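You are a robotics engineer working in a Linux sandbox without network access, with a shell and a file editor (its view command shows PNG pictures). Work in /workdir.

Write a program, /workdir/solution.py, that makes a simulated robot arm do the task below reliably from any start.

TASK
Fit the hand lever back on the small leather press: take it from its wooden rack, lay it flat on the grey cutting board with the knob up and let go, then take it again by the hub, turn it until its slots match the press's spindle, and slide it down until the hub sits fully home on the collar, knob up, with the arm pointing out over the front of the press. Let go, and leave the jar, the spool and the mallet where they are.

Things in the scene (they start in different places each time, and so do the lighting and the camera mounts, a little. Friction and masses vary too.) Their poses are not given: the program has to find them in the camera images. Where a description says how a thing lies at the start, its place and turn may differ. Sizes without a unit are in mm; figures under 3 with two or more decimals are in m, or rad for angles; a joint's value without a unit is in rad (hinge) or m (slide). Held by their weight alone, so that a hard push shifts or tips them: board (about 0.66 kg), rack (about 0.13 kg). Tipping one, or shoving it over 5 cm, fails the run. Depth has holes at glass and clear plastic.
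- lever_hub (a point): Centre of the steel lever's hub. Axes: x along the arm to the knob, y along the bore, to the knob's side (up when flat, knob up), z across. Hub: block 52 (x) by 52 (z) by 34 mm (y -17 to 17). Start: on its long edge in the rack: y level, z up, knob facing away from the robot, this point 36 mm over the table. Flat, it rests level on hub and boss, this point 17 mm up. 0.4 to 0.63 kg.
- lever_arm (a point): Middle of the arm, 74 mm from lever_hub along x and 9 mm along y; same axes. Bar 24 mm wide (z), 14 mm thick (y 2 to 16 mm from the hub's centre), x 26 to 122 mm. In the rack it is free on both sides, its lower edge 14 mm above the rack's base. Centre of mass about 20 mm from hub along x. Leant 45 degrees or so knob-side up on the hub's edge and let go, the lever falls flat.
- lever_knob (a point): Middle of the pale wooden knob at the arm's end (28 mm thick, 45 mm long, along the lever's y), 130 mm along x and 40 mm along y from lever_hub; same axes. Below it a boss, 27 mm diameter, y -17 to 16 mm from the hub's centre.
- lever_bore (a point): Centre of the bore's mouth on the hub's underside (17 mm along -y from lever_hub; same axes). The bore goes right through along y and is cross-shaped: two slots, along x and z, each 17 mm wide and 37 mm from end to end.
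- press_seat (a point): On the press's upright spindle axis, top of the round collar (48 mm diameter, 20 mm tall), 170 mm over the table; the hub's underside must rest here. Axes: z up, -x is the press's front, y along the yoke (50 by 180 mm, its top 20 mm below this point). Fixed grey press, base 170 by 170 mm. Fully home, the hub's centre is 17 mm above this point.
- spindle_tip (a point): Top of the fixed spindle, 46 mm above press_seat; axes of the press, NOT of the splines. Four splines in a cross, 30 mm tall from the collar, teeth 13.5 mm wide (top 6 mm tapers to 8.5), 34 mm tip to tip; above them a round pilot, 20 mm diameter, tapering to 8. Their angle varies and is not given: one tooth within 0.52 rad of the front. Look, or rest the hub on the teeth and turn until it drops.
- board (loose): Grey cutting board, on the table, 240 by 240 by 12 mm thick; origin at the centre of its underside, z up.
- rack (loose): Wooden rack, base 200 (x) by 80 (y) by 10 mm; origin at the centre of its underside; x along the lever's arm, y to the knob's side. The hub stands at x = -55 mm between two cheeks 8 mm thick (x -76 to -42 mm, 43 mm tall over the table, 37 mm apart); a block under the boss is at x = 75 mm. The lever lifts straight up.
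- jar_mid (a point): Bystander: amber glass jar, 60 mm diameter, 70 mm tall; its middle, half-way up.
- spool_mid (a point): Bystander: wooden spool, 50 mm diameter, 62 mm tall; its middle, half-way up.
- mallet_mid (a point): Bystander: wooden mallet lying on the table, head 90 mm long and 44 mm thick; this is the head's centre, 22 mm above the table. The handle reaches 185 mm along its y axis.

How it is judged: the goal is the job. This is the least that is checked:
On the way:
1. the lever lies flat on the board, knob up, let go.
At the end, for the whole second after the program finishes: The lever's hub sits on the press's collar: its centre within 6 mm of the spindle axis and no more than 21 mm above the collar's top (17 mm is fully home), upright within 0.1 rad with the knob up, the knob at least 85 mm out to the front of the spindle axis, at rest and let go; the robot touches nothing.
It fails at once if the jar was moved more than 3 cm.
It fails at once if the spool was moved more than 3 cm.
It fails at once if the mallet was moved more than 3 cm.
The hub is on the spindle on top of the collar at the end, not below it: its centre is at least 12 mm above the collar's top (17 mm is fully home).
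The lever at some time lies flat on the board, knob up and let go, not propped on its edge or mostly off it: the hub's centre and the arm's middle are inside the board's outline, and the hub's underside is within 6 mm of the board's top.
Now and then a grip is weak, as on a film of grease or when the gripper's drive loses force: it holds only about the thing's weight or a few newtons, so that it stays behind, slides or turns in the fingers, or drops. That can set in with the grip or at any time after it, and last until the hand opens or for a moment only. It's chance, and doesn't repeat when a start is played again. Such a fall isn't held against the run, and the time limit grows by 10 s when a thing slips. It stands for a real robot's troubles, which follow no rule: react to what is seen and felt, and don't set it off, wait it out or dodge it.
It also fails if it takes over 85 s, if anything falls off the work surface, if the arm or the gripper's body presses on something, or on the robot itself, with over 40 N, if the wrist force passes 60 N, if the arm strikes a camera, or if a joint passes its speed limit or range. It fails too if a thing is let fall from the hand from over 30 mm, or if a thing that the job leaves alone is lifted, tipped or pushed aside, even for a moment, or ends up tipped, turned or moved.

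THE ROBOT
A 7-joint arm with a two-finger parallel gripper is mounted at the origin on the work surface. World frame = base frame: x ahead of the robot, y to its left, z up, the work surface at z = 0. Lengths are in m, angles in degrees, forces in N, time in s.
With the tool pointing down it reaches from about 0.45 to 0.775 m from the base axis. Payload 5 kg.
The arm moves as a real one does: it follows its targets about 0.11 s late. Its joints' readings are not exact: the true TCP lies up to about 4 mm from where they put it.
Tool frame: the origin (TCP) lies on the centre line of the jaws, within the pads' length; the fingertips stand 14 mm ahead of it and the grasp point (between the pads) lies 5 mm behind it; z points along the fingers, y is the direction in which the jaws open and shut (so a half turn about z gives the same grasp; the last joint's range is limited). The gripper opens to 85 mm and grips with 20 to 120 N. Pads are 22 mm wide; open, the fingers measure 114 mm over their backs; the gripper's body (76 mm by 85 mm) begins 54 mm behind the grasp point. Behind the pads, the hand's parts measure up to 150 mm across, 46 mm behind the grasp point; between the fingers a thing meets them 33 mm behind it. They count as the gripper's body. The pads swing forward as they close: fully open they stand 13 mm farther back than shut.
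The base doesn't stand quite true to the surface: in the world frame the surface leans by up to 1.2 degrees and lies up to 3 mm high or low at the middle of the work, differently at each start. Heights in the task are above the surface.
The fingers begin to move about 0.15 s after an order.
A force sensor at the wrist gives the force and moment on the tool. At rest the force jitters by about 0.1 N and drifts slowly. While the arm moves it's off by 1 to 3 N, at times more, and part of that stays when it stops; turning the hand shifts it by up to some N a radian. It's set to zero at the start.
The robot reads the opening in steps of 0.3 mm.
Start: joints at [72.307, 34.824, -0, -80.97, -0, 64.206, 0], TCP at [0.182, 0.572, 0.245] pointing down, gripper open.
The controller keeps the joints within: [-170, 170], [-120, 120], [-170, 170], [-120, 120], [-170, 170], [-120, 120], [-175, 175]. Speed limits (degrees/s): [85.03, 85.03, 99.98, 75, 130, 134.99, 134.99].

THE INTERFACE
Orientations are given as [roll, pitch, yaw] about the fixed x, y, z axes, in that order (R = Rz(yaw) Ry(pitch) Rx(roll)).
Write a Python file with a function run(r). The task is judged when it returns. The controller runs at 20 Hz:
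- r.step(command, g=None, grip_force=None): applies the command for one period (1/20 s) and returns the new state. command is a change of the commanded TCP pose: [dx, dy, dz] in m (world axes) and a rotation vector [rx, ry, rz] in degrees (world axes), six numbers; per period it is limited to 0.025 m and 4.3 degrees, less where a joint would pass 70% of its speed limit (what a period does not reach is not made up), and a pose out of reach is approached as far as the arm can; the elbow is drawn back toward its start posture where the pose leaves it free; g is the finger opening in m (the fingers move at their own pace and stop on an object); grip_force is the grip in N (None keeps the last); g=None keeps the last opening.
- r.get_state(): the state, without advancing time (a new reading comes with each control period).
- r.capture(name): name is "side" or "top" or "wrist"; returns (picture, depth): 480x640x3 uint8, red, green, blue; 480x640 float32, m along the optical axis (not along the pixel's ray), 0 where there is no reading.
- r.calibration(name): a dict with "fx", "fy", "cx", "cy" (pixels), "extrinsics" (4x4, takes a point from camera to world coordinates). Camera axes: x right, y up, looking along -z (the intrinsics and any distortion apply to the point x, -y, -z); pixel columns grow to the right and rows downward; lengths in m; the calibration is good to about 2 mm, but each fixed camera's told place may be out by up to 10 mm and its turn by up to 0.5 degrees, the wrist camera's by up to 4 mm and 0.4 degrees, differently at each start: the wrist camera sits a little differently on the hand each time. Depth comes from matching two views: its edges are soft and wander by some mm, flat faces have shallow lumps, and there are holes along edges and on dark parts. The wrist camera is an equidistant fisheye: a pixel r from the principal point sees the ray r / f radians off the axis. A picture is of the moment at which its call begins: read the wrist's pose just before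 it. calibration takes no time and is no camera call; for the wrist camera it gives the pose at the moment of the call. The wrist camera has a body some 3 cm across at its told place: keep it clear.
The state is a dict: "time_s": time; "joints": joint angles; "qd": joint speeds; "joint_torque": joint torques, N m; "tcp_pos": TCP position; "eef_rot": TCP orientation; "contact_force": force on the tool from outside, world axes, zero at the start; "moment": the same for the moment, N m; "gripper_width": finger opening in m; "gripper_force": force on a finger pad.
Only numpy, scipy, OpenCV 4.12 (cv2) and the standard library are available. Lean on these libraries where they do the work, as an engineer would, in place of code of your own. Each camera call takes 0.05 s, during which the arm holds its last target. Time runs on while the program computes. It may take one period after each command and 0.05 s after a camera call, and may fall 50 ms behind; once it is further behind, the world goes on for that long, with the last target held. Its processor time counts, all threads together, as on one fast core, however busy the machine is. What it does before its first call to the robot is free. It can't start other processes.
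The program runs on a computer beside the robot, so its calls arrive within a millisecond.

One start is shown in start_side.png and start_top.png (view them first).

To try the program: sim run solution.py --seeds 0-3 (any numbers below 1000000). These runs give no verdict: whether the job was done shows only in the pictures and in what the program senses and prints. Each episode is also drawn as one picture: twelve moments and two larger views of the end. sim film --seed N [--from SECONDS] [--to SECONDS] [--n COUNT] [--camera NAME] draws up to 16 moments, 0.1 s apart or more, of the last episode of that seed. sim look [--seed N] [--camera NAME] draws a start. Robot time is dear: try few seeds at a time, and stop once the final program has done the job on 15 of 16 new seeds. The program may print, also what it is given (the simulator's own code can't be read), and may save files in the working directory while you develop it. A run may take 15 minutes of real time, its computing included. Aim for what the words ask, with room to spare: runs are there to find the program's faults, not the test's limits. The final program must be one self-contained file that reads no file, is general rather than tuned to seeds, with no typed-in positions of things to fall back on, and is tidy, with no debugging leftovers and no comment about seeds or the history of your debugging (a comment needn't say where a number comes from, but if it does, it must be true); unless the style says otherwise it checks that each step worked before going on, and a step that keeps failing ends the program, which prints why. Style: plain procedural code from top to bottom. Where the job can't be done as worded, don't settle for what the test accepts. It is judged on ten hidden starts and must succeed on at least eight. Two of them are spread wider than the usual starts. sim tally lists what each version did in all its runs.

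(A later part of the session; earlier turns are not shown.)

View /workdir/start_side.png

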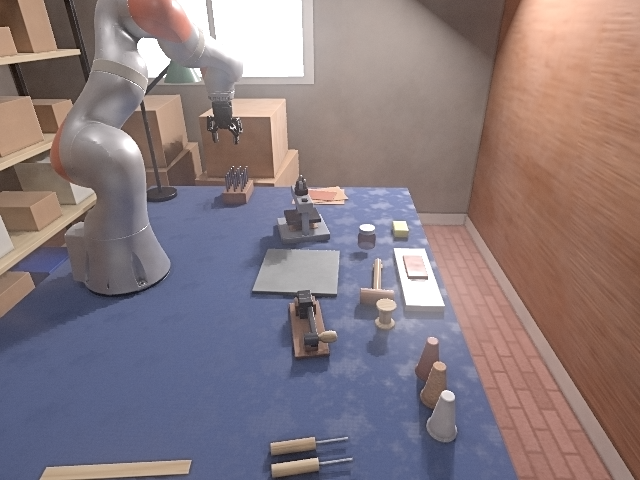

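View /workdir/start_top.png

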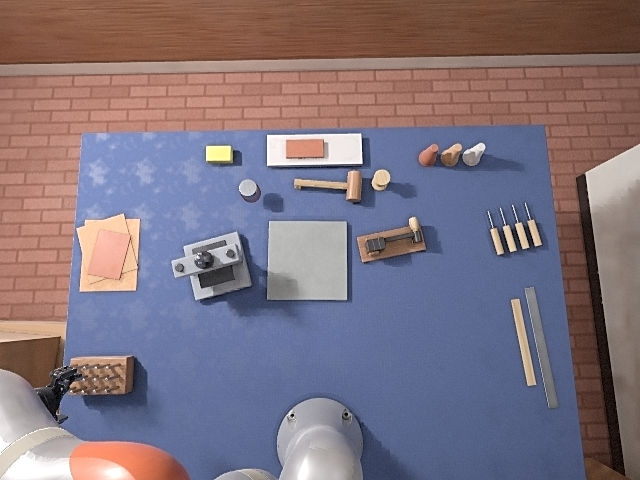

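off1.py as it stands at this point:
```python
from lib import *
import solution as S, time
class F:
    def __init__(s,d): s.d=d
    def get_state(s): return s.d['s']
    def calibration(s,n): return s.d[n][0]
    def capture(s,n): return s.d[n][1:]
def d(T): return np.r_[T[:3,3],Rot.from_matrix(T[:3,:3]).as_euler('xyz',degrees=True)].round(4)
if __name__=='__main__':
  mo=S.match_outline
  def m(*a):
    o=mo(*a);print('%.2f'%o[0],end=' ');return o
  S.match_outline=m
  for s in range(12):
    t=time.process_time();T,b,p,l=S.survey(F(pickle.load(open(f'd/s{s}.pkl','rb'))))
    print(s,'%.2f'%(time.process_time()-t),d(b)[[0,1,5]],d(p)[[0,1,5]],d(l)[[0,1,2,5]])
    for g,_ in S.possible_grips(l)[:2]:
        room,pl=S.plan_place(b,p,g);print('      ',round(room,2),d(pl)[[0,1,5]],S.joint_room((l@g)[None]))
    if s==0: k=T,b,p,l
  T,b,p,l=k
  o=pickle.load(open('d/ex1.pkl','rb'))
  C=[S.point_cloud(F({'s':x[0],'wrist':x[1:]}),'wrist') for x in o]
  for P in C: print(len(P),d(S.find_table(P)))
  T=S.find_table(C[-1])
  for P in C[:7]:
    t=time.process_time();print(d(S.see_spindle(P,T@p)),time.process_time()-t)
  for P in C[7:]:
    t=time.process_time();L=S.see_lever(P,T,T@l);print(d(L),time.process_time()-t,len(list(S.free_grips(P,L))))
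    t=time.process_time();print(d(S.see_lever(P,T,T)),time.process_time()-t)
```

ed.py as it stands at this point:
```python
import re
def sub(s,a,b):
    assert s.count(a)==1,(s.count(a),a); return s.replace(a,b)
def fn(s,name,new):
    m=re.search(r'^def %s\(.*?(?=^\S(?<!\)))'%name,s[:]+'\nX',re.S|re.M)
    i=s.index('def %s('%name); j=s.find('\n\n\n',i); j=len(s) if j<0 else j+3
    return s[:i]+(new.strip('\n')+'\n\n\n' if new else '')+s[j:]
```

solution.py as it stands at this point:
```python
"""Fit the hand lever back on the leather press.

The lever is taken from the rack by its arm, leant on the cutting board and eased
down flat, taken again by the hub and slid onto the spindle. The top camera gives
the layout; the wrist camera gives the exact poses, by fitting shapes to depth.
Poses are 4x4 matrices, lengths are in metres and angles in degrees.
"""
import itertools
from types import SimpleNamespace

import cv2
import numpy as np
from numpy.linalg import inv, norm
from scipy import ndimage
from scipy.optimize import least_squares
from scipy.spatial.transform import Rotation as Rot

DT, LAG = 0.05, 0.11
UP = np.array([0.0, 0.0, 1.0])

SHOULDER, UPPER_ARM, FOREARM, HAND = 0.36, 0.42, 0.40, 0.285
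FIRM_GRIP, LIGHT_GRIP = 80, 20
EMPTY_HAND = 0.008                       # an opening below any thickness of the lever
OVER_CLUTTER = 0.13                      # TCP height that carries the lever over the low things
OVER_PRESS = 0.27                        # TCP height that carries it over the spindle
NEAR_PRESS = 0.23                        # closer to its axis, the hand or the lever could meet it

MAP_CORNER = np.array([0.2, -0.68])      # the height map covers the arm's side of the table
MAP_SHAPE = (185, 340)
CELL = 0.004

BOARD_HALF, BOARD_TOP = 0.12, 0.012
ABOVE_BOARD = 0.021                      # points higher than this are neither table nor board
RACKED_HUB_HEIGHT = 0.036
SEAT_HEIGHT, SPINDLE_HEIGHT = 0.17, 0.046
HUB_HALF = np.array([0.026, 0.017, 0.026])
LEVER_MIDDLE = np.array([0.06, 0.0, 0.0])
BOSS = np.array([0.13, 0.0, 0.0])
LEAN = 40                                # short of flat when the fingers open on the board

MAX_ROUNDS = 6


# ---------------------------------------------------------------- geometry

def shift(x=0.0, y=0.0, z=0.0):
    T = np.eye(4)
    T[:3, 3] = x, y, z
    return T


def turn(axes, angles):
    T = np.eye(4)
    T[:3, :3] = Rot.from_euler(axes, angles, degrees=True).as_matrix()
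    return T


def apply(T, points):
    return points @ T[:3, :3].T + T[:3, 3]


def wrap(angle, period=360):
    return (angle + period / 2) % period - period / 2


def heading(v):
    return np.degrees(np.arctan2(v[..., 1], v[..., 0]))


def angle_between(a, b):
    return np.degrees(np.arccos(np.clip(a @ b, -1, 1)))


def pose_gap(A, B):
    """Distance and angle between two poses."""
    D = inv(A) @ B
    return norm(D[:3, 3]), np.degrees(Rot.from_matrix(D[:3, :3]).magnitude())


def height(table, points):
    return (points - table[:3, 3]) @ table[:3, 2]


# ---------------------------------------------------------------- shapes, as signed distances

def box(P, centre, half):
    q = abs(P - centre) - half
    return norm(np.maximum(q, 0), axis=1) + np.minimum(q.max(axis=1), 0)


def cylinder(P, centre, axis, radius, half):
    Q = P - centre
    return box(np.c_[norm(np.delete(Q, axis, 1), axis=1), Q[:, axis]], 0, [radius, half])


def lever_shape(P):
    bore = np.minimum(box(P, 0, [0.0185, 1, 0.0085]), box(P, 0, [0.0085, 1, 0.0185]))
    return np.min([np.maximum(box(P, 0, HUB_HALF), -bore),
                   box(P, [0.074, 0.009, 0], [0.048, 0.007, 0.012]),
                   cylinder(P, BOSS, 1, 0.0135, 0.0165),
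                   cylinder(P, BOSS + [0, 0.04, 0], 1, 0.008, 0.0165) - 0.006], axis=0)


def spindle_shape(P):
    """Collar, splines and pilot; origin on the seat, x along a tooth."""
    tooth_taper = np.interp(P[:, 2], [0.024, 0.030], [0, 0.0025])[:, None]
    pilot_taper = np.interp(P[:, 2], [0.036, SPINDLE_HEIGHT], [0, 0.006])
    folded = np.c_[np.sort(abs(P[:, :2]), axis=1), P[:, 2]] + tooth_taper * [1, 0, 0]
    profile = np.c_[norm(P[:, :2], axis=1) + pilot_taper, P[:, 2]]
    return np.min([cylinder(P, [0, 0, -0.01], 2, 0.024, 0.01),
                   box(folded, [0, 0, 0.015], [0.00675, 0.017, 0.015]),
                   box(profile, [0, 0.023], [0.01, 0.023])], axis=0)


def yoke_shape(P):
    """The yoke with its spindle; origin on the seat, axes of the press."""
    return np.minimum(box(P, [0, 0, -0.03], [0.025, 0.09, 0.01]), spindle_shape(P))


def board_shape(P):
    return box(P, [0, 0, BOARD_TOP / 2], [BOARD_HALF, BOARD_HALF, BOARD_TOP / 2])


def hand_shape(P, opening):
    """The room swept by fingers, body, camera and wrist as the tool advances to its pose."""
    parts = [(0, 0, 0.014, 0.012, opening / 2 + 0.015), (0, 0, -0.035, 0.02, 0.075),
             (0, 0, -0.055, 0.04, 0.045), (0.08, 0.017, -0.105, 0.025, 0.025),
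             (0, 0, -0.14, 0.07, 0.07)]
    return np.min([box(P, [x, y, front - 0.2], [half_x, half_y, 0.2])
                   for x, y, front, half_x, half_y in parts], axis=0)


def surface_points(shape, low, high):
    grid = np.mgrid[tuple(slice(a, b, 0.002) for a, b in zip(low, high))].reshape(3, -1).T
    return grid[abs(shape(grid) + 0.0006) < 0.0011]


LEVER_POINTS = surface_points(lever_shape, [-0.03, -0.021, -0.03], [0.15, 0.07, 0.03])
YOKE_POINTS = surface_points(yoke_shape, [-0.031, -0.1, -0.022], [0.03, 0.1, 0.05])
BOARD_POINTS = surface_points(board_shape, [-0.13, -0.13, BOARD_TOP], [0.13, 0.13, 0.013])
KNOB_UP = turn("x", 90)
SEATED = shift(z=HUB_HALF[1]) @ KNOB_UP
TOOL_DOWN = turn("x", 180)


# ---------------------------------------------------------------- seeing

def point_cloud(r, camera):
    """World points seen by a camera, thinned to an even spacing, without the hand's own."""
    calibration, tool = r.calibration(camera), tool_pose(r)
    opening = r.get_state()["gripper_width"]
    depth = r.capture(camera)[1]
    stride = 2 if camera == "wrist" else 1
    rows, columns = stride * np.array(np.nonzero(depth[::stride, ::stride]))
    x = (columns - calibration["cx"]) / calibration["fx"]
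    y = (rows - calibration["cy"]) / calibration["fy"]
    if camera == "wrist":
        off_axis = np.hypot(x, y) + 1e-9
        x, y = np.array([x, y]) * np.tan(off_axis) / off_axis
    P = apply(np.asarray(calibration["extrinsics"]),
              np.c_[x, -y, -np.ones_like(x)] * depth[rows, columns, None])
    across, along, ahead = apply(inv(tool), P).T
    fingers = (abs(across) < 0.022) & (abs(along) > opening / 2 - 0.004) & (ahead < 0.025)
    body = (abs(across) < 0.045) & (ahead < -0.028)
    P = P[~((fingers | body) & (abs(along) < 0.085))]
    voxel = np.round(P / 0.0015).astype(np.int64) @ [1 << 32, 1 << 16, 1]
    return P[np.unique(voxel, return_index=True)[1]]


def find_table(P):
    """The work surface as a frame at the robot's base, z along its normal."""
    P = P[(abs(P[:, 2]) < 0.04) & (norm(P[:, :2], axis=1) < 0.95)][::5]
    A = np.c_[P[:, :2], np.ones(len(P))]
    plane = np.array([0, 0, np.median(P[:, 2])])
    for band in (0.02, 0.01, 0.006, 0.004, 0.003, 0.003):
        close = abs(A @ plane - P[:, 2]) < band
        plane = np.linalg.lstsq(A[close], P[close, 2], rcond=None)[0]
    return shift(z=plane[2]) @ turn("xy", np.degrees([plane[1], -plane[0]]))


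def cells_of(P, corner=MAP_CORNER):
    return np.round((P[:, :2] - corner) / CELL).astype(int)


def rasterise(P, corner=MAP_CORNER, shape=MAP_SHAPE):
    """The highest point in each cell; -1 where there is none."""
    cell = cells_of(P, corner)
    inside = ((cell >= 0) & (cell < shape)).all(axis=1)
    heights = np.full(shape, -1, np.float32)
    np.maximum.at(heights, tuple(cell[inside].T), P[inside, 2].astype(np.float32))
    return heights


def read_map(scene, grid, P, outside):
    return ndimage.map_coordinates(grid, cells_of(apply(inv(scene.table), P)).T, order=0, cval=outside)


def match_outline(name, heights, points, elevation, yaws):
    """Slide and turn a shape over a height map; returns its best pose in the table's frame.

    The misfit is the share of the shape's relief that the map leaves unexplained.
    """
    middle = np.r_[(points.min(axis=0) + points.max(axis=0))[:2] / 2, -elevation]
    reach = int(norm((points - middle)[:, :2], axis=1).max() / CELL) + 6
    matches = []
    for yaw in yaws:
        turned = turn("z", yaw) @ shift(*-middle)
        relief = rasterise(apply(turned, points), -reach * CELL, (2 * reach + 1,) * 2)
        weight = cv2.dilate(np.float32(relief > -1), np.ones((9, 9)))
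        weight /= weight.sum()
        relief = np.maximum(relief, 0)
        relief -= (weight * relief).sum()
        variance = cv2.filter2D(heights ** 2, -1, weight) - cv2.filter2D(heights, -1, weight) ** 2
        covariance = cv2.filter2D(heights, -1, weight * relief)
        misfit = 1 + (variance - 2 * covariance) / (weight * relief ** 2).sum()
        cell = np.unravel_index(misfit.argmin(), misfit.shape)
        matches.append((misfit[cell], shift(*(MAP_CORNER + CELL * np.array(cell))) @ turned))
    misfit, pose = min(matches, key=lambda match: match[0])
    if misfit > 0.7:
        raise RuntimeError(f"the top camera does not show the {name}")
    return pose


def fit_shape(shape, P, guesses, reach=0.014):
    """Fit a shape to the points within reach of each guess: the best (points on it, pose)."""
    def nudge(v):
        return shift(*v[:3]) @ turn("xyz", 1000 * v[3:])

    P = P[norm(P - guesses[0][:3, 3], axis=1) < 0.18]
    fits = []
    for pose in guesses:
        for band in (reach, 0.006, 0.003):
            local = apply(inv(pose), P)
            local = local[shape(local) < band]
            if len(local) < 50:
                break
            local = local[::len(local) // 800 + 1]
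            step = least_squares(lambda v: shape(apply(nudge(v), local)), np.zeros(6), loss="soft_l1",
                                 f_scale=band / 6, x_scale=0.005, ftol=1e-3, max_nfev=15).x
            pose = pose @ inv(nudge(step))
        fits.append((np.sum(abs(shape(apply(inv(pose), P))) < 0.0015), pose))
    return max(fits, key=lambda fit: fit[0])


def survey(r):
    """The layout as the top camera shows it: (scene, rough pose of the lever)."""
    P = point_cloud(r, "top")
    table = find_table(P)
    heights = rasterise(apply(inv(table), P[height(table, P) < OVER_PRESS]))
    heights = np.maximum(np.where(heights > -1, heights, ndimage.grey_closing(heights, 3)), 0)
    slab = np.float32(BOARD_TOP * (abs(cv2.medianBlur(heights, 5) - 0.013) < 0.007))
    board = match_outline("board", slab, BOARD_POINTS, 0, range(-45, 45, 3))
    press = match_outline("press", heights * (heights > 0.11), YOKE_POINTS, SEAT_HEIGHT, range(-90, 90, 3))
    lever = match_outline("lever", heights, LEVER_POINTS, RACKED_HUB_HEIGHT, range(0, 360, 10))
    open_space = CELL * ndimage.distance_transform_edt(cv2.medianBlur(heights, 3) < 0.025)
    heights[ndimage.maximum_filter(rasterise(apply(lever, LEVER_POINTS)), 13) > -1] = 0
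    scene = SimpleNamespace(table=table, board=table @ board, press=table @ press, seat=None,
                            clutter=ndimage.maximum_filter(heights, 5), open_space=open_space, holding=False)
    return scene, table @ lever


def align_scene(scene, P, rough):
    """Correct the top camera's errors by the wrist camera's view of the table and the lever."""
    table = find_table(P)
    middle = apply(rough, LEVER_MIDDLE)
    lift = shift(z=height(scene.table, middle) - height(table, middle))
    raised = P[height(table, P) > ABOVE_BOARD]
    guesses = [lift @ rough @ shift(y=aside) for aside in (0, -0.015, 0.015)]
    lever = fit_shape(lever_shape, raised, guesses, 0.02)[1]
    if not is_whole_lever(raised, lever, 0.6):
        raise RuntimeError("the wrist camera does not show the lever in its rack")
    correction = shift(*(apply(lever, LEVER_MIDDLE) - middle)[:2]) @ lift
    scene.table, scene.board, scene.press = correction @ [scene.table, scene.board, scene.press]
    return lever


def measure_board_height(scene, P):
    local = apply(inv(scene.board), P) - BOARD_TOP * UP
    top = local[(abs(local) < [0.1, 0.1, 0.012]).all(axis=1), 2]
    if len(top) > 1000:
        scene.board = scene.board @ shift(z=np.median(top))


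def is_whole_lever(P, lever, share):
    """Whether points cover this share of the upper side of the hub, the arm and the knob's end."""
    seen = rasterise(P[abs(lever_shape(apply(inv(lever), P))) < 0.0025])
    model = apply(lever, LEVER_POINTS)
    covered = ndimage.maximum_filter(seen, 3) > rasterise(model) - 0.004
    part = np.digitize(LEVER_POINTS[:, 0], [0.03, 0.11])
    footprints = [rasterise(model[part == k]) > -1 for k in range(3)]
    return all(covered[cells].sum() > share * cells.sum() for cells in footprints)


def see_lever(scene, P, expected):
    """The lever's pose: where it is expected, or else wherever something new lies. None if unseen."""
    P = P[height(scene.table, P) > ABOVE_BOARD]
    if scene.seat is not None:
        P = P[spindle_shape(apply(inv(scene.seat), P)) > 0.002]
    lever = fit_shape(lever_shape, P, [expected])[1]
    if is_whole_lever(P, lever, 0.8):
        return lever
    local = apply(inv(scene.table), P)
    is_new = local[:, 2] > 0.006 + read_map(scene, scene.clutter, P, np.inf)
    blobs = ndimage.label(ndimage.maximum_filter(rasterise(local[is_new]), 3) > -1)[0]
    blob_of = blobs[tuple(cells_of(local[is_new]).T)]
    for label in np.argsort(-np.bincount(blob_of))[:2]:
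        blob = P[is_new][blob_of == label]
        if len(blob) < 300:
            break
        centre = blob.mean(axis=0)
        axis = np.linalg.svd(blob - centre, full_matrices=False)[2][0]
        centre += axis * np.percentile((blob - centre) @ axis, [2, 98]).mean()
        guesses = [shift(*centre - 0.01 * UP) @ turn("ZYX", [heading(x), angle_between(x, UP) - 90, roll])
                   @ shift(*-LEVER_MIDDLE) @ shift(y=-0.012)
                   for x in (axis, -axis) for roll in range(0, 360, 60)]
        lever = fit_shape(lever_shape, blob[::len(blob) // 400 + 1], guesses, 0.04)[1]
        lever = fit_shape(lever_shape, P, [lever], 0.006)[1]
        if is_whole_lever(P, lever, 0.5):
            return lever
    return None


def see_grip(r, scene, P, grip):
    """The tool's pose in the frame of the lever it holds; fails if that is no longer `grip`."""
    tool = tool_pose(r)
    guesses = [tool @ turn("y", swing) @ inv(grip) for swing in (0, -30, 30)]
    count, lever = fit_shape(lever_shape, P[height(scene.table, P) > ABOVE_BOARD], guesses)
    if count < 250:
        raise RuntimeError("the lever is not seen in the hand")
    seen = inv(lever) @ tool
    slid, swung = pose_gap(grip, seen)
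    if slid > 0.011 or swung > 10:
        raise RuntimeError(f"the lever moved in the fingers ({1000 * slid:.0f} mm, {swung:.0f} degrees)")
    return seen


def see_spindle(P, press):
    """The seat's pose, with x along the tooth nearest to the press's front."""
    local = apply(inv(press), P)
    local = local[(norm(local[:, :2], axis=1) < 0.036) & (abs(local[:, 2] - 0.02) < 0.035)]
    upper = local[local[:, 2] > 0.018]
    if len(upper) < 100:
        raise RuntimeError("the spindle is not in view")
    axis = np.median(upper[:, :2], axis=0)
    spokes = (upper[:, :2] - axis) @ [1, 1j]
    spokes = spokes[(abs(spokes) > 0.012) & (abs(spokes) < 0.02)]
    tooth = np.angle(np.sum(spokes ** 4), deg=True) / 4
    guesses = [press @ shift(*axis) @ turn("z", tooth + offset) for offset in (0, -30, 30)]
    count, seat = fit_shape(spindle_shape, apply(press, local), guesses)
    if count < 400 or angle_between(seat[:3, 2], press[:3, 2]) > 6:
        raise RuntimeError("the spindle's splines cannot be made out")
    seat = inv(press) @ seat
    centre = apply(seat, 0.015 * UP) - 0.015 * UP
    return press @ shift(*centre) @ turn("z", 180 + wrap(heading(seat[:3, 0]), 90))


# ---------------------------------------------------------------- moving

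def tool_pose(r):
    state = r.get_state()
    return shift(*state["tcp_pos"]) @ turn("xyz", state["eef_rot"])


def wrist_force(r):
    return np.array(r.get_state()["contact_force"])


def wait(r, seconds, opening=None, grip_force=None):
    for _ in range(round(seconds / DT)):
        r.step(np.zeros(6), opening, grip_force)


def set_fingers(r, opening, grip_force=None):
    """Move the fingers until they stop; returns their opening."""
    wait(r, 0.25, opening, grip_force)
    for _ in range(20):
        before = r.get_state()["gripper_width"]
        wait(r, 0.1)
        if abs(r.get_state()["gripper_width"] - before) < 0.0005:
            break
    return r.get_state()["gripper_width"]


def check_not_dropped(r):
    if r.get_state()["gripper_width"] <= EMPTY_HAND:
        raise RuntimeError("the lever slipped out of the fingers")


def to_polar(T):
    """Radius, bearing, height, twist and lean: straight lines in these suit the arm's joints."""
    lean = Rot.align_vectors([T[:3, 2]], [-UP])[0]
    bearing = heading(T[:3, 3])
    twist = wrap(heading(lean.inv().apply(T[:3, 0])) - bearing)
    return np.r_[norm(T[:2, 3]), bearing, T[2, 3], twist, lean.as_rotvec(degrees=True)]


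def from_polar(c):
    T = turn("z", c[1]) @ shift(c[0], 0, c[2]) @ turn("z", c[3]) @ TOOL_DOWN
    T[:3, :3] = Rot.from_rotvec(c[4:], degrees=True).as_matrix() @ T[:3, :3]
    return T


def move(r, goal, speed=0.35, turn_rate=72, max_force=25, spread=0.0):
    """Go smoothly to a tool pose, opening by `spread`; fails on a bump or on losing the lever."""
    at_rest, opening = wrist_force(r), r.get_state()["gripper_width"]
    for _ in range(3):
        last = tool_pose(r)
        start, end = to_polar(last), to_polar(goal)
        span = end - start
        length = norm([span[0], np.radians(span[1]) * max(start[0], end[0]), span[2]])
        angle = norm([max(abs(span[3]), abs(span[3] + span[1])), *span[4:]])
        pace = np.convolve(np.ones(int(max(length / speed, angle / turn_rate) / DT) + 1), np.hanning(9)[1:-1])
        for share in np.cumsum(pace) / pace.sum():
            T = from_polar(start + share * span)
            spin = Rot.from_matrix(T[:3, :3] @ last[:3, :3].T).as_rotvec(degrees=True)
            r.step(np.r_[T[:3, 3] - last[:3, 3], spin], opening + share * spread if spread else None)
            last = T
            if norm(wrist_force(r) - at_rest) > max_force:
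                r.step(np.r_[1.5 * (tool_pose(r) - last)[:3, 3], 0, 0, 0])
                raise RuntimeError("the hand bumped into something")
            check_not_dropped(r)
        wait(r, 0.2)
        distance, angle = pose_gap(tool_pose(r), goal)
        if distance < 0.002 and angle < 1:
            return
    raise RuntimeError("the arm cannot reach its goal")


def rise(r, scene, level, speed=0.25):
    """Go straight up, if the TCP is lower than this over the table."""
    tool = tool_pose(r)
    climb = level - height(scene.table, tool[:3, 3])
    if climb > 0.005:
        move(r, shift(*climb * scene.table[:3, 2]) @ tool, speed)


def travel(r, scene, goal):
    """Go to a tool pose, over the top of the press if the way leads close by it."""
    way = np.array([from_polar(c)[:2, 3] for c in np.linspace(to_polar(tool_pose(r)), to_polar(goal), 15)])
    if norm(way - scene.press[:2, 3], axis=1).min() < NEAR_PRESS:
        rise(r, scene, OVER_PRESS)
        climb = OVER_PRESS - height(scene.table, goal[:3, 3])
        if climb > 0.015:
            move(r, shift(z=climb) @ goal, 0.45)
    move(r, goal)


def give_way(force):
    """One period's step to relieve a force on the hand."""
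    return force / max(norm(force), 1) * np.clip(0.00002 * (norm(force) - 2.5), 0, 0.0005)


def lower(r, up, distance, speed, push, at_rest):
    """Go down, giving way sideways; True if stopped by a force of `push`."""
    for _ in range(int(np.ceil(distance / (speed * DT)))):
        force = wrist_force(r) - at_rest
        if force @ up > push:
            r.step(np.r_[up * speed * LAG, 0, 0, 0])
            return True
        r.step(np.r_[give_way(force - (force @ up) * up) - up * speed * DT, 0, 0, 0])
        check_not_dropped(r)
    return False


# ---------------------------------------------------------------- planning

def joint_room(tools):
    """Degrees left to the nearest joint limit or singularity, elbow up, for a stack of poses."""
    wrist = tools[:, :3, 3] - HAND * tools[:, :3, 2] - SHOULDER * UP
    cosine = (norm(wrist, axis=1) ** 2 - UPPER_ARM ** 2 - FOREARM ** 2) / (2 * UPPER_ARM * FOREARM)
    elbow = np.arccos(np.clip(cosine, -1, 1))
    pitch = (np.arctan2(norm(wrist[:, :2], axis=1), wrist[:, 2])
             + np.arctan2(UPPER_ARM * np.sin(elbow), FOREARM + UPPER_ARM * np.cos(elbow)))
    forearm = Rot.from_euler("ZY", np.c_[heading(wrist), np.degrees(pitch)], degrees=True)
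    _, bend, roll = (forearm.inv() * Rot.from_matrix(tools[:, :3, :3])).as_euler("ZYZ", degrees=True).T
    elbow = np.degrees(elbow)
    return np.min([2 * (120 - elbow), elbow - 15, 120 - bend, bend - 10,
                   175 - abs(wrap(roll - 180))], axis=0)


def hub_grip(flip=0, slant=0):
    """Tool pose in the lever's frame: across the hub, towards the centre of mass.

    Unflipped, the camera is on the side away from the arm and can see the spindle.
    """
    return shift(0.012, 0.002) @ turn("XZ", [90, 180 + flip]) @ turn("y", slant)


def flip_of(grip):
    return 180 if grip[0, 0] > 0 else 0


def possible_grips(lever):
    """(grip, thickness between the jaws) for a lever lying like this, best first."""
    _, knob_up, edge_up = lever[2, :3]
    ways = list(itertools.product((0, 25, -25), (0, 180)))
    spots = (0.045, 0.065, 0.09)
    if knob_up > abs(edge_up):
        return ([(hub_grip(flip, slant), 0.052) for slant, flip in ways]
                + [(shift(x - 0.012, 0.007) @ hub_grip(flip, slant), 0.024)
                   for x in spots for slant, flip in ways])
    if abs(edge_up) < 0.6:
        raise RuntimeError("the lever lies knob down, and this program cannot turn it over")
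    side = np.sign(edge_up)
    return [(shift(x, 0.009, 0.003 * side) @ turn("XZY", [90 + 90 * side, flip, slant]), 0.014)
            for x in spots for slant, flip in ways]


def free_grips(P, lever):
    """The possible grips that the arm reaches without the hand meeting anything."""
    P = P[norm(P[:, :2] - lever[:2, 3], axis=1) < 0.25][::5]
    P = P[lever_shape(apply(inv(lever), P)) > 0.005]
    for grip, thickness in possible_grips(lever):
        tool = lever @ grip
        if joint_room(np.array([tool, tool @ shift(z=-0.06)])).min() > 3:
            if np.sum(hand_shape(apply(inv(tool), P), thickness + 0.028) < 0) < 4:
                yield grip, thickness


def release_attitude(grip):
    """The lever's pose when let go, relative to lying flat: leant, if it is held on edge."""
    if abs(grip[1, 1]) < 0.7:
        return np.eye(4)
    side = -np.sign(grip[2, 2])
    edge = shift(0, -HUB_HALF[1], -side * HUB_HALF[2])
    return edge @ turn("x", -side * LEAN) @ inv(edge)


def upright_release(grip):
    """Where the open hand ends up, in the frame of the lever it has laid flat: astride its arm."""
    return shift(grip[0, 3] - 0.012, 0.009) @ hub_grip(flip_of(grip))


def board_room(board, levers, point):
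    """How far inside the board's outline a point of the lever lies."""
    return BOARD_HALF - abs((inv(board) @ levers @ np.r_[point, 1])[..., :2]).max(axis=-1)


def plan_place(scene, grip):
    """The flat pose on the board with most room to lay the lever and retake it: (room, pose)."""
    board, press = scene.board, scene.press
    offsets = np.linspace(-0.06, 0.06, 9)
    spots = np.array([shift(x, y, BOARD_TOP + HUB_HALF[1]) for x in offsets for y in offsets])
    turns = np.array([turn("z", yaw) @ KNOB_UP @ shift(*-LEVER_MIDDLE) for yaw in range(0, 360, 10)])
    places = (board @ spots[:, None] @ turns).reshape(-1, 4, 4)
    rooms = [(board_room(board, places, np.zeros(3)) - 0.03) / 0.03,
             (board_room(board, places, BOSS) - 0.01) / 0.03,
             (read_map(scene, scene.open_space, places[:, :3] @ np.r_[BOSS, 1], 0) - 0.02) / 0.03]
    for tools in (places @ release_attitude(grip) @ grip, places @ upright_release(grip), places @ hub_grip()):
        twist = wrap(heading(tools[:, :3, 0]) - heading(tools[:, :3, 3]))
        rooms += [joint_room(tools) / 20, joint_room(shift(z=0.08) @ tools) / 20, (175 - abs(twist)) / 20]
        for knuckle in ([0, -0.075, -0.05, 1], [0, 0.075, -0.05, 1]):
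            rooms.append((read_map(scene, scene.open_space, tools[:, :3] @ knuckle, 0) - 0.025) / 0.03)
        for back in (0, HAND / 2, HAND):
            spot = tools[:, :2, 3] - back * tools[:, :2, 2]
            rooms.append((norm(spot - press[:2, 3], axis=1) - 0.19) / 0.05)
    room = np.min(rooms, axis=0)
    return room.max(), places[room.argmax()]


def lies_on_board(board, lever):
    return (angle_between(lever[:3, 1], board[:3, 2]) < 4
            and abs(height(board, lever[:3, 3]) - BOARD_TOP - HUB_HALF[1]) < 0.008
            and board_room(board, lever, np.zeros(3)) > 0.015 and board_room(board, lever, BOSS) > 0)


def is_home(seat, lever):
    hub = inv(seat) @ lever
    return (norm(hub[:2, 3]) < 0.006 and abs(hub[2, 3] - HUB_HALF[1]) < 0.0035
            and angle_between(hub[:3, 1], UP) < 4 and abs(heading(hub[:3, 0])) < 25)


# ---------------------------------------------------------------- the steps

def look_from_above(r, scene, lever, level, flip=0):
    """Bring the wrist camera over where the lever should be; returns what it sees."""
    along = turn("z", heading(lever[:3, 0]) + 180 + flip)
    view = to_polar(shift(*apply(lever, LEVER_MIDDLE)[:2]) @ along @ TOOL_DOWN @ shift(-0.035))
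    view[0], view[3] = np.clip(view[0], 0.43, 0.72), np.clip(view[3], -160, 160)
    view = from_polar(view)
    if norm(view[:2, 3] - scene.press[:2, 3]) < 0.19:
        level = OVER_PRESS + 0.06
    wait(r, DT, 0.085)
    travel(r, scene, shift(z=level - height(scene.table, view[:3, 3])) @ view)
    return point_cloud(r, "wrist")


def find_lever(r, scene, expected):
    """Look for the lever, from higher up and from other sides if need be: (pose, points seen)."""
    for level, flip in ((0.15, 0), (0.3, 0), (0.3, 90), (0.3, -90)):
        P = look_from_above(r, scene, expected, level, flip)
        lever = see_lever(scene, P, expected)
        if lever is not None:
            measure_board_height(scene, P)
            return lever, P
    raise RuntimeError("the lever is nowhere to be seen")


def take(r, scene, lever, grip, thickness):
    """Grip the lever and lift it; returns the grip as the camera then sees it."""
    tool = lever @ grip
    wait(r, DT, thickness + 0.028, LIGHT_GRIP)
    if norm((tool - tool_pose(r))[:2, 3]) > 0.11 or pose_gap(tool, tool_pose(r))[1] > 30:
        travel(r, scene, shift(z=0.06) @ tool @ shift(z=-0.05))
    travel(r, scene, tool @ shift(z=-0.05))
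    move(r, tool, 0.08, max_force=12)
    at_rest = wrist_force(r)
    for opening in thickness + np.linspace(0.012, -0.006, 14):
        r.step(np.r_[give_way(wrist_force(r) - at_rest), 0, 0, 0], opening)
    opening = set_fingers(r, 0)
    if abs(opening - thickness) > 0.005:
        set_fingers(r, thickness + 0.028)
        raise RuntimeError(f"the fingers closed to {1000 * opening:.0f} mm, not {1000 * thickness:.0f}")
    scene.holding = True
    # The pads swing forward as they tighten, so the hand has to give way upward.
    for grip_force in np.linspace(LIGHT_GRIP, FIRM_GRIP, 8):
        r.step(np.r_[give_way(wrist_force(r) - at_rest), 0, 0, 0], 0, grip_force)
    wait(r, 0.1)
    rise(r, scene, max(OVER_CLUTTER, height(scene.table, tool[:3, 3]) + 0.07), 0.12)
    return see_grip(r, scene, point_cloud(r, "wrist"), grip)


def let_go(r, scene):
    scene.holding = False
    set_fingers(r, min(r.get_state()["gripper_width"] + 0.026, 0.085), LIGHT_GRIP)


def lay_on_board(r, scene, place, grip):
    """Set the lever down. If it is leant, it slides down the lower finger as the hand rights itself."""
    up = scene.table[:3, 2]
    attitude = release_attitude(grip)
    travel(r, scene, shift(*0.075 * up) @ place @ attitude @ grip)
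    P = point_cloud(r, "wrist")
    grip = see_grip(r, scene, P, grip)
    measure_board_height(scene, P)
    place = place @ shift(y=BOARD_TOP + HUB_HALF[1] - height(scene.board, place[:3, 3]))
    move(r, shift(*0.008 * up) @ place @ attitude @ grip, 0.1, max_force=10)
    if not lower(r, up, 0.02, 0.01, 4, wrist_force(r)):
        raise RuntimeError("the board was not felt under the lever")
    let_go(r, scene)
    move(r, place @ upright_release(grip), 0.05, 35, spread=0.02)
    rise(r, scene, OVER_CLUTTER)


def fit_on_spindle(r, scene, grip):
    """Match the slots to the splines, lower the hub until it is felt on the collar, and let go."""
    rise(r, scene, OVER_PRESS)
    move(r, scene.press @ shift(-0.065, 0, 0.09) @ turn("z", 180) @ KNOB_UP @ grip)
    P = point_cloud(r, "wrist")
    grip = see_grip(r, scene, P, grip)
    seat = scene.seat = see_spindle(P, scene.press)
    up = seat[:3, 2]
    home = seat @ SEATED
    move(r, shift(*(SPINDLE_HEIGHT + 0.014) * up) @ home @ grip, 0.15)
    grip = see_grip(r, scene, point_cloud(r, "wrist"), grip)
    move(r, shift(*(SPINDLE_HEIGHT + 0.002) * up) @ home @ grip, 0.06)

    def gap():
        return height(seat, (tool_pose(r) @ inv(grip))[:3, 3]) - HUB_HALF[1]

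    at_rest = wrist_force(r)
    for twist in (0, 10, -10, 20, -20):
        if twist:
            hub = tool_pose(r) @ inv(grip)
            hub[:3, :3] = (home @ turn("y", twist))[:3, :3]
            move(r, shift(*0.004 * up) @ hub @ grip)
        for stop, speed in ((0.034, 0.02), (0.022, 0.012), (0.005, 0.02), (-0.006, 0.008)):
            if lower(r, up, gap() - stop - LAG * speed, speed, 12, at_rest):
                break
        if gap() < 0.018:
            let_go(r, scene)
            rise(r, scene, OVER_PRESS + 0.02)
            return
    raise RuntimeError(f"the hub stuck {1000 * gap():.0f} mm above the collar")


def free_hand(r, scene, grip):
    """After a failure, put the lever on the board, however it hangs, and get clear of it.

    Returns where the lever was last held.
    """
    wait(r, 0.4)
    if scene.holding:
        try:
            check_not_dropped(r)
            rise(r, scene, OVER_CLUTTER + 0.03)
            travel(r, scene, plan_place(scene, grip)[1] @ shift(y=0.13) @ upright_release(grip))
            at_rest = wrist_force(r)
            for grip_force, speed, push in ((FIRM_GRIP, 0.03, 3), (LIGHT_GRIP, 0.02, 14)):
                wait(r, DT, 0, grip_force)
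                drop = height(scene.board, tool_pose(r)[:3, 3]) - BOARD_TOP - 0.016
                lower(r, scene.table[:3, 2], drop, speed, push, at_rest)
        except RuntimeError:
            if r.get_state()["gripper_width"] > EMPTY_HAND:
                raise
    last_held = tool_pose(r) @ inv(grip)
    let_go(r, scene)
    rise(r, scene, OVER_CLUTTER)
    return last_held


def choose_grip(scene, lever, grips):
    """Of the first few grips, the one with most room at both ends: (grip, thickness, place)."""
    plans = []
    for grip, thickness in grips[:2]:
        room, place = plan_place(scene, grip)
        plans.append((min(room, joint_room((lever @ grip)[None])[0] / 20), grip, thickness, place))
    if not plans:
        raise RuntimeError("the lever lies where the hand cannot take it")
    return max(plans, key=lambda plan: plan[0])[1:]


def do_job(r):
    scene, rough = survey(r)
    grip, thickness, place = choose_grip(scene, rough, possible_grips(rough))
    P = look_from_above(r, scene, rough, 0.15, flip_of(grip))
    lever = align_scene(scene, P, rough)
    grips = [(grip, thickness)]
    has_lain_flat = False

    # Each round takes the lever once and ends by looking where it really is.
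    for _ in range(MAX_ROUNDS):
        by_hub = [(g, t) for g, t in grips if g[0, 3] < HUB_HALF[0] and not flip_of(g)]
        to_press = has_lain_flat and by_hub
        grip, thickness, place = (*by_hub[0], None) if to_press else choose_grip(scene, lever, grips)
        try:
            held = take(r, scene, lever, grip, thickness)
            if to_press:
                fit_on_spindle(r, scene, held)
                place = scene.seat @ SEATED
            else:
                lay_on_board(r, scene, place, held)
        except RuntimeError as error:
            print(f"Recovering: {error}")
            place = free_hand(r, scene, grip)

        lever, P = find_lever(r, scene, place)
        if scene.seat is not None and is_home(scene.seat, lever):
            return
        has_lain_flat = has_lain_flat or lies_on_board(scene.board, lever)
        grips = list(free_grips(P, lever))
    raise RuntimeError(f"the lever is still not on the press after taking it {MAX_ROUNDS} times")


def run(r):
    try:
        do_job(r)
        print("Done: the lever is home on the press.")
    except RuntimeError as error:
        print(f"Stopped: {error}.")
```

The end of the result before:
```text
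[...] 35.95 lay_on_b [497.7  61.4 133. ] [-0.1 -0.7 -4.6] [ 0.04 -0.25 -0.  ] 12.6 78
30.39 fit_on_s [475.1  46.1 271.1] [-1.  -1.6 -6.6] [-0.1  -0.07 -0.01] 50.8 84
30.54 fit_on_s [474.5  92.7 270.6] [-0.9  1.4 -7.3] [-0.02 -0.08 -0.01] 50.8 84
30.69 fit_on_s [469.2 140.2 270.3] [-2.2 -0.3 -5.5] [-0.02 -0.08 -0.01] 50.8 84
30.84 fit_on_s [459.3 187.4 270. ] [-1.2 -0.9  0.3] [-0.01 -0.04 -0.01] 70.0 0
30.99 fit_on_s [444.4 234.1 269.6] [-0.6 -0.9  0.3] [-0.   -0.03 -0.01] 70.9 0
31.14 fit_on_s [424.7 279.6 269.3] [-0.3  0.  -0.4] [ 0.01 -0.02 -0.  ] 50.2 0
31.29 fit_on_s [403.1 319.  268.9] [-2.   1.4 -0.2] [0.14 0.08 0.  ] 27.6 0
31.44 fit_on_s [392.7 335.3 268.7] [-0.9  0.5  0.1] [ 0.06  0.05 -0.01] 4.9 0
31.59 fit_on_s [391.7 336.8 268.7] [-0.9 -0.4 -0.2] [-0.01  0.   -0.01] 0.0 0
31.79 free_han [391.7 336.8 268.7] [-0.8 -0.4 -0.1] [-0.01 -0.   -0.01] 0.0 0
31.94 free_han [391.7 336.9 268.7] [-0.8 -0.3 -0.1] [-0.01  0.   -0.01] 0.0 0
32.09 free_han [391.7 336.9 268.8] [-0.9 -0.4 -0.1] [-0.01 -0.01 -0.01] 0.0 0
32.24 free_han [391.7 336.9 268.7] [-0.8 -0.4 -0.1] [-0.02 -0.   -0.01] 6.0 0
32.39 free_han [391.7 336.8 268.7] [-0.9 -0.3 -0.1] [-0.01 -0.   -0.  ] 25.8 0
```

```bash
cd /workdir; cp d/r35993304.pkl d/swing.pkl; cat > off2.py <<'E'
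from off1 import *
log,caps=pickle.load(open('d/swing.pkl','rb'))
I=[]
for c in caps[2:4]:
    r=F({'s':c[1],'wrist':c[2:]});P=S.point_cloud(r,'wrist');tool=S.tool_pose(r);g=S.possible_grips(np.eye(4))[0][0]
    P=P[P[:,2]>.03]
    for reach in (.014,.03):
      for sw in (0,-15,15,-30,30):
        n,L=S.fit_shape(S.lever_shape,P,[tool@S.turn('y',sw)@S.inv(g)],reach);dd=S.lever_shape(S.apply(S.inv(L),P));print(reach,sw,n,(dd<.03).sum(),d(S.inv(L)@tool))
    I.append(c[3][...,::-1])
cv2.imwrite('m.png',np.hstack(I))
E
python3 off2.py
```

View /workdir/m.png

```text
0.014 0 2228 2699 [   0.0449    0.0082    0.0031 -178.2578   -0.2619   -0.4391]
0.014 -15 2229 2699 [   0.045     0.0081    0.0031 -178.4325   -0.2012   -0.4215]
0.014 15 871 2666 [   0.0401    0.0073    0.0035 -179.0804   16.6445    0.3061]
0.014 -30 280 2707 [   0.0423    0.0037   -0.0065 -174.9486  -17.7308    4.1886]
0.014 30 1260 2635 [  0.0448   0.0046  -0.0201 179.5687   1.0418   3.6355]
0.03 0 2226 2699 [   0.0449    0.0083    0.0031 -178.2736   -0.2447   -0.4912]
0.03 -15 2228 2699 [   0.0449    0.0082    0.0031 -178.2578   -0.2619   -0.4397]
0.03 15 839 2668 [   0.0399    0.0072    0.0053 -179.0158   17.5154    0.8275]
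0.03 -30 2201 2701 [   0.045     0.0083    0.003  -177.9013   -0.3768   -0.5855]
0.03 30 823 2747 [   0.0407    0.0078    0.013  -179.517    22.3782    0.1221]
0.014 0 1126 2524 [  0.0383   0.0094  -0.0028 177.8271   2.1213   0.6936]
0.014 -15 1402 2562 [   0.0358    0.0074   -0.0068 -179.8889  -15.5698   -0.7864]
0.014 15 1140 2516 [  0.0411   0.0137  -0.0026 178.3313   2.2222  -4.0329]
0.014 -30 309 2535 [   0.0416    0.0004   -0.0029 -160.0283  -22.7654    0.8483]
0.014 30 245 2496 [   0.0462    0.002     0.0103 -175.1006   18.6227   -0.2073]
0.03 0 851 2532 [   0.0391    0.0029    0.0141 -179.4016   13.2595    5.1361]
0.03 -15 2088 2586 [  0.0378   0.0082   0.0205 179.7449   1.1546  -0.9653]
0.03 15 1037 2525 [  0.0373   0.0151  -0.0006 178.4387   3.7605  -2.4079]
0.03 -30 2098 2587 [  0.0377   0.0078   0.0204 179.9143   1.0489  -0.6083]
0.03 30 857 2531 [  0.0388   0.0031   0.0135 179.4453  13.2829   1.6763]
```

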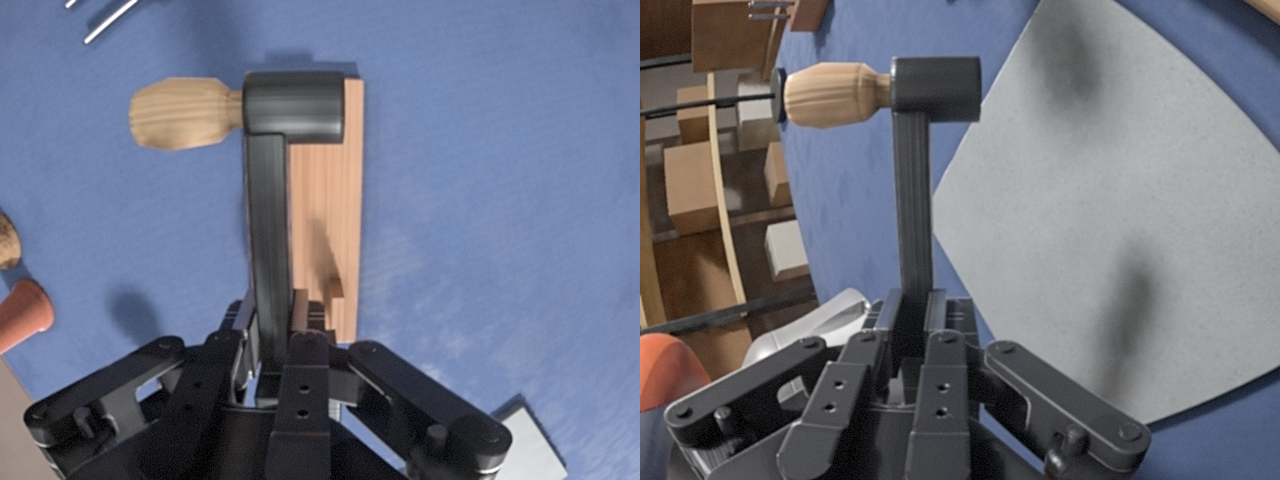

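```bash
cd /workdir; cat > e3.py <<'E'
from ed import *
s=open('solution.py').read()
s=sub(s,'def see_lever(','''def without_supports(scene, P):
    """The points that are not table, board or spindle."""
    P = P[height(scene.table, P) > ABOVE_BOARD]
    return P if scene.seat is None else P[spindle_shape(apply(inv(scene.seat), P)) > 0.002]


def see_lever(''')
s=sub(s,'''    P = P[height(scene.table, P) > ABOVE_BOARD]
    if scene.seat is not None:
        P = P[spindle_shape(apply(inv(scene.seat), P)) > 0.002]
''','    P = without_supports(scene, P)\n')
s=fn(s,'see_grip','''
def see_grip(r, scene, P, grip):
    """The tool's pose in the frame of the lever it holds; fails if that is no longer `grip`."""
    tool = tool_pose(r)
    P = without_supports(scene, P)
    count, lever = fit_shape(lever_shape, P, [tool @ shift(z=sag) @ inv(grip) for sag in (0, 0.015)])
    nearby = np.sum(lever_shape(apply(inv(lever), P)) < 0.012)
    if count < max(500, 0.65 * nearby):
        raise RuntimeError("the lever is not where it should be in the hand")
    seen = inv(lever) @ tool
    slid, swung = pose_gap(grip, seen)
    if slid > 0.009 or swung > 8:
        raise RuntimeError(f"the lever moved in the fingers ({1000 * slid:.0f} mm, {swung:.0f} degrees)")
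    return seen
''')
a=s.index('def hub_grip(');b=s.index('def lies_on_board(')
s=s[:a]+'''def twist_of(tools):
    return wrap(heading(tools[..., :3, 0]) - heading(tools[..., :3, 3]))


# A grip is the tool's pose in the lever's frame. Unflipped, the wrist camera is at the hub's
# end, from where it can see the spindle; flipped by 180 degrees, it is at the knob's end.

def from_above(flip):
    return turn("z", 180 + flip) @ TOOL_DOWN


def flip_of(grip):
    return 180 if grip[0, 0] > 0 else 0


def possible_grips(lever):
    """(grip, thickness between the jaws) for a lever lying like this, best first."""
    roll = 90 * round(np.degrees(np.arctan2(lever[2, 1], lever[2, 2])) / 90)
    if roll == 90:
        holds = [(HUB_HOLD, HUB_WIDTH)] + [([x, ARM_Y, 0], ARM_WIDTH) for x in (0.045, 0.065, 0.09)]
    elif roll == -90:
        holds = [([x, ARM_Y - 0.005, 0], ARM_WIDTH) for x in (0.055, 0.075, 0.09)]
    else:
        holds = [([x, ARM_Y, 0.003 * np.sign(lever[2, 2])], ARM_THICKNESS) for x in (0.045, 0.065, 0.09)]
    return [(shift(*spot) @ turn("x", -roll) @ shift(z=shallower) @ turn("y", slant) @ from_above(flip), size)
            for slant, (spot, size), shallower, flip
            in itertools.product((0, 25, -25), holds, (0, 0.005, 0.01), (0, 180))]


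def free_grips(P, lever):
    """The possible grips that the arm reaches without the hand meeting anything."""
    around = apply(inv(lever), P[norm(P[:, :2] - lever[:2, 3], axis=1) < 0.25][::5])
    around = around[lever_shape(around) > 0.005]
    for grip, thickness in possible_grips(lever):
        tool = lever @ grip
        if joint_room(np.array([tool, tool @ shift(z=-0.06), shift(z=0.08) @ tool])).min() < 3:
            continue
        own = apply(inv(grip), LEVER_POINTS[::3])
        own = own[(abs(own[:, 1]) > thickness / 2 + 0.001) | (own[:, 2] < -0.035)]
        if np.sum(hand_shape(np.r_[own, apply(inv(grip), around)], thickness + JAW_ROOM) < 0) < 4:
            yield grip, thickness


def ways_to_lay(grip):
    """(tool when letting go, tool upright astride the arm), from the board's top under the hub.

    A lever held knob up is set down flat. Otherwise it is leant on an edge of its hub, and settles
    a quarter turn on from how it was taken: from its edge to flat, or from knob down to its edge.
    """
    def leant(resting, side, pivot, pitch):
        corner = shift(-HUB_HALF[0], side * pivot)
        return corner @ turn("xy", [-side * LEAN, -pitch]) @ inv(corner) @ resting

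    if abs(grip[1, 1]) > 0.7:
        ways = [(leant(FLAT, -np.sign(grip[2, 2]), HUB_HALF[2], 0), FLAT)]
    elif grip[1, 2] < 0:
        ways = [(FLAT, FLAT)]
    else:
        on_edge = {side: shift(z=HUB_HALF[2]) @ turn("x", 90 - 90 * side) for side in (1, -1)}
        ways = [(leant(resting, side, HUB_HALF[1], KNOB_PROP), resting) for side, resting in on_edge.items()]
    return [(held @ grip, shift(*apply(resting, np.array([grip[0, 3], ARM_Y, 0]))) @ from_above(flip_of(grip)))
            for held, resting in ways]


def board_room(board, levers, point):
    """How far inside the board's outline a point of the lever lies."""
    return BOARD_HALF - abs((inv(board) @ levers @ np.r_[point, 1])[..., :2]).max(axis=-1)


def hand_room(scene, tools):
    """The tightest margin of each tool pose, scaled so that 0 is just enough and 1 is ample."""
    rooms = [joint_room(tools) / 20, joint_room(shift(z=0.08) @ tools) / 20, (175 - abs(twist_of(tools))) / 20]
    for knuckle in ([0, -0.075, -0.05, 1], [0, 0.075, -0.05, 1]):
        rooms.append((read_map(scene, scene.open_space, tools[:, :3] @ knuckle, 0) - 0.025) / 0.03)
    for back in (0, HAND / 2, HAND):
        spot = tools[:, :2, 3] - back * tools[:, :2, 2]
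        rooms.append((norm(spot - scene.press[:2, 3], axis=1) - 0.19) / 0.05)
    return np.min(rooms, axis=0)


def plan_laying(scene, tool, lever, grips):
    """The roomiest way to the board, with little turning of the wrist: (grip, thickness, place, way)."""
    if not grips:
        raise RuntimeError("the lever lies where the hand cannot take it")
    offsets = np.linspace(-0.06, 0.06, 9)
    spots = np.array([shift(x, y, BOARD_TOP) for x in offsets for y in offsets])
    turns = np.array([turn("z", yaw) @ shift(*-LEVER_MIDDLE) for yaw in range(0, 360, 10)])
    places = (scene.board @ spots[:, None] @ turns).reshape(-1, 4, 4)
    retaking = places @ FLAT @ shift(*HUB_HOLD) @ inv(KNOB_UP) @ from_above(0)
    room = np.min([(board_room(scene.board, places, np.zeros(3)) - 0.03) / 0.03,
                   (board_room(scene.board, places, BOSS) - 0.01) / 0.03,
                   (read_map(scene, scene.open_space, places[:, :3] @ np.r_[BOSS, 1], 0) - 0.02) / 0.03,
                   hand_room(scene, retaking)], axis=0)
    plans = []
    for grip, thickness in grips:
        for way, (release, upright) in enumerate(ways_to_lay(grip)):
            twists = [twist_of(T) for T in (tool, lever @ grip, places @ upright, retaking)]
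            turning = sum(abs(b - a) for a, b in itertools.pairwise(twists))
            score = np.min([room, hand_room(scene, places @ release), hand_room(scene, places @ upright)],
                           axis=0) - turning / 1000
            plans.append((score.max(), grip, thickness, places[score.argmax()], way))
    return max(plans, key=lambda plan: plan[0])[1:]


'''+s[b:]
s=s.replace('SEATED','FLAT').replace('thickness + 0.028','thickness + JAW_ROOM')
s=sub(s,'EMPTY_HAND = ','JAW_ROOM = 0.028                         # opening beyond the thickness to be gripped\nEMPTY_HAND = ')
s=sub(s,'LEVER_MIDDLE = ','HUB_WIDTH, ARM_WIDTH, ARM_THICKNESS, ARM_Y = 0.052, 0.024, 0.014, 0.009\nHUB_HOLD = np.array([0.012, 0.002, 0.0])  # where the hub is gripped, near the centre of mass\nLEVER_MIDDLE = ')
s=sub(s,'# short of flat when the fingers open on the board\n','# short of lying down when the fingers open on the board\nKNOB_PROP = 6                            # slope of the arm when leant on hub and knob\n')
s=sub(s,'turn_rate=72','turn_rate=80')
s=fn(s,'look_from_above','''
def look_from_above(r, scene, lever, level, flips):
    """Bring the wrist camera over where the lever should be; returns what it sees."""
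    over = shift(*apply(lever, LEVER_MIDDLE)[:2]) @ turn("z", heading(lever[:3, 0]))
    twist = to_polar(tool_pose(r))[3]
    view = min((to_polar(over @ from_above(flip) @ shift(-0.035)) for flip in flips),
               key=lambda c: abs(c[3] - twist))
    view[0], view[3] = np.clip(view[0], 0.43, 0.72), np.clip(view[3], -160, 160)
    view = from_polar(view)
    if norm(view[:2, 3] - scene.press[:2, 3]) < 0.19:
        level = OVER_PRESS + 0.06
    wait(r, DT, 0.085)
    travel(r, scene, shift(z=level - height(scene.table, view[:3, 3])) @ view)
    return point_cloud(r, "wrist")
''')
s=fn(s,'find_lever','''
def find_lever(r, scene, expected):
    """Look for the lever, from higher up and from other sides if need be: (pose, points seen)."""
    for level, flips in ((0.15, [0, 180]), (0.3, [0, 180]), (0.3, [90]), (0.3, [-90])):
        P = look_from_above(r, scene, expected, level, flips)
        lever = see_lever(scene, P, expected)
        if lever is not None and norm((apply(lever, LEVER_MIDDLE) - apply(expected, LEVER_MIDDLE))[:2]) > 0.1:
            expected = lever
            P = look_from_above(r, scene, expected, 0.15, [0, 180])
            lever = see_lever(scene, P, expected)
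        if lever is not None:
            measure_board_height(scene, P)
            return lever, P
    raise RuntimeError("the lever is nowhere to be seen")
''')
s=fn(s,'lay_on_board','''
def lay_on_board(r, scene, grip, place, way):
    """Set the lever down. If leant, it slides down the lower finger as the hand rights itself."""
    up = scene.table[:3, 2]
    travel(r, scene, place @ shift(z=0.075) @ ways_to_lay(grip)[way][0])
    P = point_cloud(r, "wrist")
    release, upright = ways_to_lay(see_grip(r, scene, P, grip))[way]
    measure_board_height(scene, P)
    place = place @ shift(z=BOARD_TOP - height(scene.board, place[:3, 3]))
    move(r, place @ shift(z=0.018) @ release, 0.1, max_force=10)
    at_rest = wrist_force(r)
    if not (lower(r, up, 0.012, 0.03, 4, at_rest) or lower(r, up, 0.018, 0.012, 4, at_rest)):
        raise RuntimeError("the board was not felt under the lever")
    let_go(r, scene)
    move(r, place @ upright, 0.05, 35, spread=0.022)
    rise(r, scene, OVER_CLUTTER)
''')
s=sub(s,'+ 0.026, 0.085)','+ 0.024, 0.085)')
s=sub(s,'''        if twist:
''','''        if twist:
            wait(r, 0.2)
            grip = see_grip(r, scene, point_cloud(r, "wrist"), grip)
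''')
s=fn(s,'free_hand','''
def free_hand(r, scene, grip, thickness):
    """After a failure, put the lever on the board, however it hangs, and get clear of it.

    Returns where the lever was last held.
    """
    wait(r, 0.4)
    try:
        check_not_dropped(r)
        tool = tool_pose(r)
        near_press = norm((tool - scene.press)[:2, 3]) < NEAR_PRESS
        rise(r, scene, OVER_PRESS + 0.07 if near_press else OVER_CLUTTER + 0.02)
        _, _, place, way = plan_laying(scene, tool, tool @ inv(grip), [(grip, thickness)])
        hang = 0.125 if thickness == HUB_WIDTH else 0.085
        travel(r, scene, place @ shift(z=hang) @ ways_to_lay(grip)[way][1])
        at_rest = wrist_force(r)
        # Once the lever touches, a light grip lets it swivel level as the hand goes on down.
        for grip_force, speed, push in ((FIRM_GRIP, 0.035, 3), (LIGHT_GRIP, 0.02, 14)):
            set_fingers(r, 0, grip_force)
            drop = height(scene.board, tool_pose(r)[:3, 3]) - BOARD_TOP - HUB_HALF[1]
            lower(r, scene.table[:3, 2], drop, speed, push, at_rest)
    except RuntimeError:
        if r.get_state()["gripper_width"] > EMPTY_HAND:
            raise
    last_held = tool_pose(r) @ inv(grip)
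    let_go(r, scene)
    return last_held
''')
s=fn(s,'choose_grip','')
s=fn(s,'do_job','''
def do_job(r):
    scene, rough = survey(r)
    grip, thickness, _, _ = plan_laying(scene, tool_pose(r), rough, possible_grips(rough)[:2])
    lever = align_scene(scene, look_from_above(r, scene, rough, 0.15, [flip_of(grip)]), rough)
    grips = [(grip, thickness)]
    has_lain_flat = False

    # Each round takes the lever once and ends by looking where it really is.
    for _ in range(MAX_ROUNDS):
        by_hub = [(grip, size) for grip, size in grips if size == HUB_WIDTH and not flip_of(grip)]
        to_press = has_lain_flat and by_hub
        if to_press:
            grip, thickness = by_hub[0]
        else:
            grip, thickness, place, way = plan_laying(scene, tool_pose(r), lever, grips)
        try:
            held = take(r, scene, lever, grip, thickness)
            if to_press:
                fit_on_spindle(r, scene, held)
                lever = scene.seat @ FLAT
            else:
                lay_on_board(r, scene, held, place, way)
                lever = place @ FLAT
        except RuntimeError as error:
            print(f"Recovering: {error}.")
            if scene.holding:
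                lever = free_hand(r, scene, grip, thickness)
            rise(r, scene, OVER_CLUTTER)

        lever, P = find_lever(r, scene, lever)
        if scene.seat is not None and is_home(scene.seat, lever):
            return
        has_lain_flat = has_lain_flat or lies_on_board(scene.board, lever)
        grips = list(itertools.islice(free_grips(P, lever), 2))
    raise RuntimeError(f"the lever is still not on the press after {MAX_ROUNDS} rounds")
''')
s=sub(s,'however it hangs, and get clear of it.','however it hangs, and open the hand.')
open('solution.py','w').write(s)
E
python3 e3.py; sed -i 's/choose_grip/plan_laying/' wrap.py
cat > off3.py <<'E'
from off1 import *
from types import SimpleNamespace as N
import sys
for k in sys.argv[1:]:
  log,caps=pickle.load(open(k,'rb'));o=[]
  for c in caps[2:]:
    w=c[1]['gripper_width']
    if not .008<w<.06: continue
    r=F({'s':c[1],'wrist':c[2:]});P=S.point_cloud(r,'wrist');tool=S.tool_pose(r)
    G=S.possible_grips(np.eye(4) if w<.03 else S.FLAT)[:2]
    P=P[P[:,2]>.03]
    n,L=max((S.fit_shape(S.lever_shape,P,[tool@S.inv(g)]) for g,_ in G),key=lambda f:f[0]);o.append('%d %.2f'%(n,n/(S.lever_shape(S.apply(S.inv(L),P))<.012).sum()))
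  print(k,o)
E
python3 off3.py d/r*.pkl
```

```text
d/r34476216.pkl ['2285 0.84', '2283 0.85', '2748 0.96', '2651 0.96', '2794 0.94']
d/r35328369.pkl ['2273 0.84', '2295 0.85', '2810 0.96']
d/r35993304.pkl ['2228 0.84', '1126 0.48', '2244 0.84', '2233 0.84', '2769 0.95', '2657 0.95', '2626 0.96']
d/r36421721.pkl ['2284 0.84']
d/r36579261.pkl ['2341 0.84', '2339 0.85', '2799 0.96', '2798 0.96', '2859 0.96']
```

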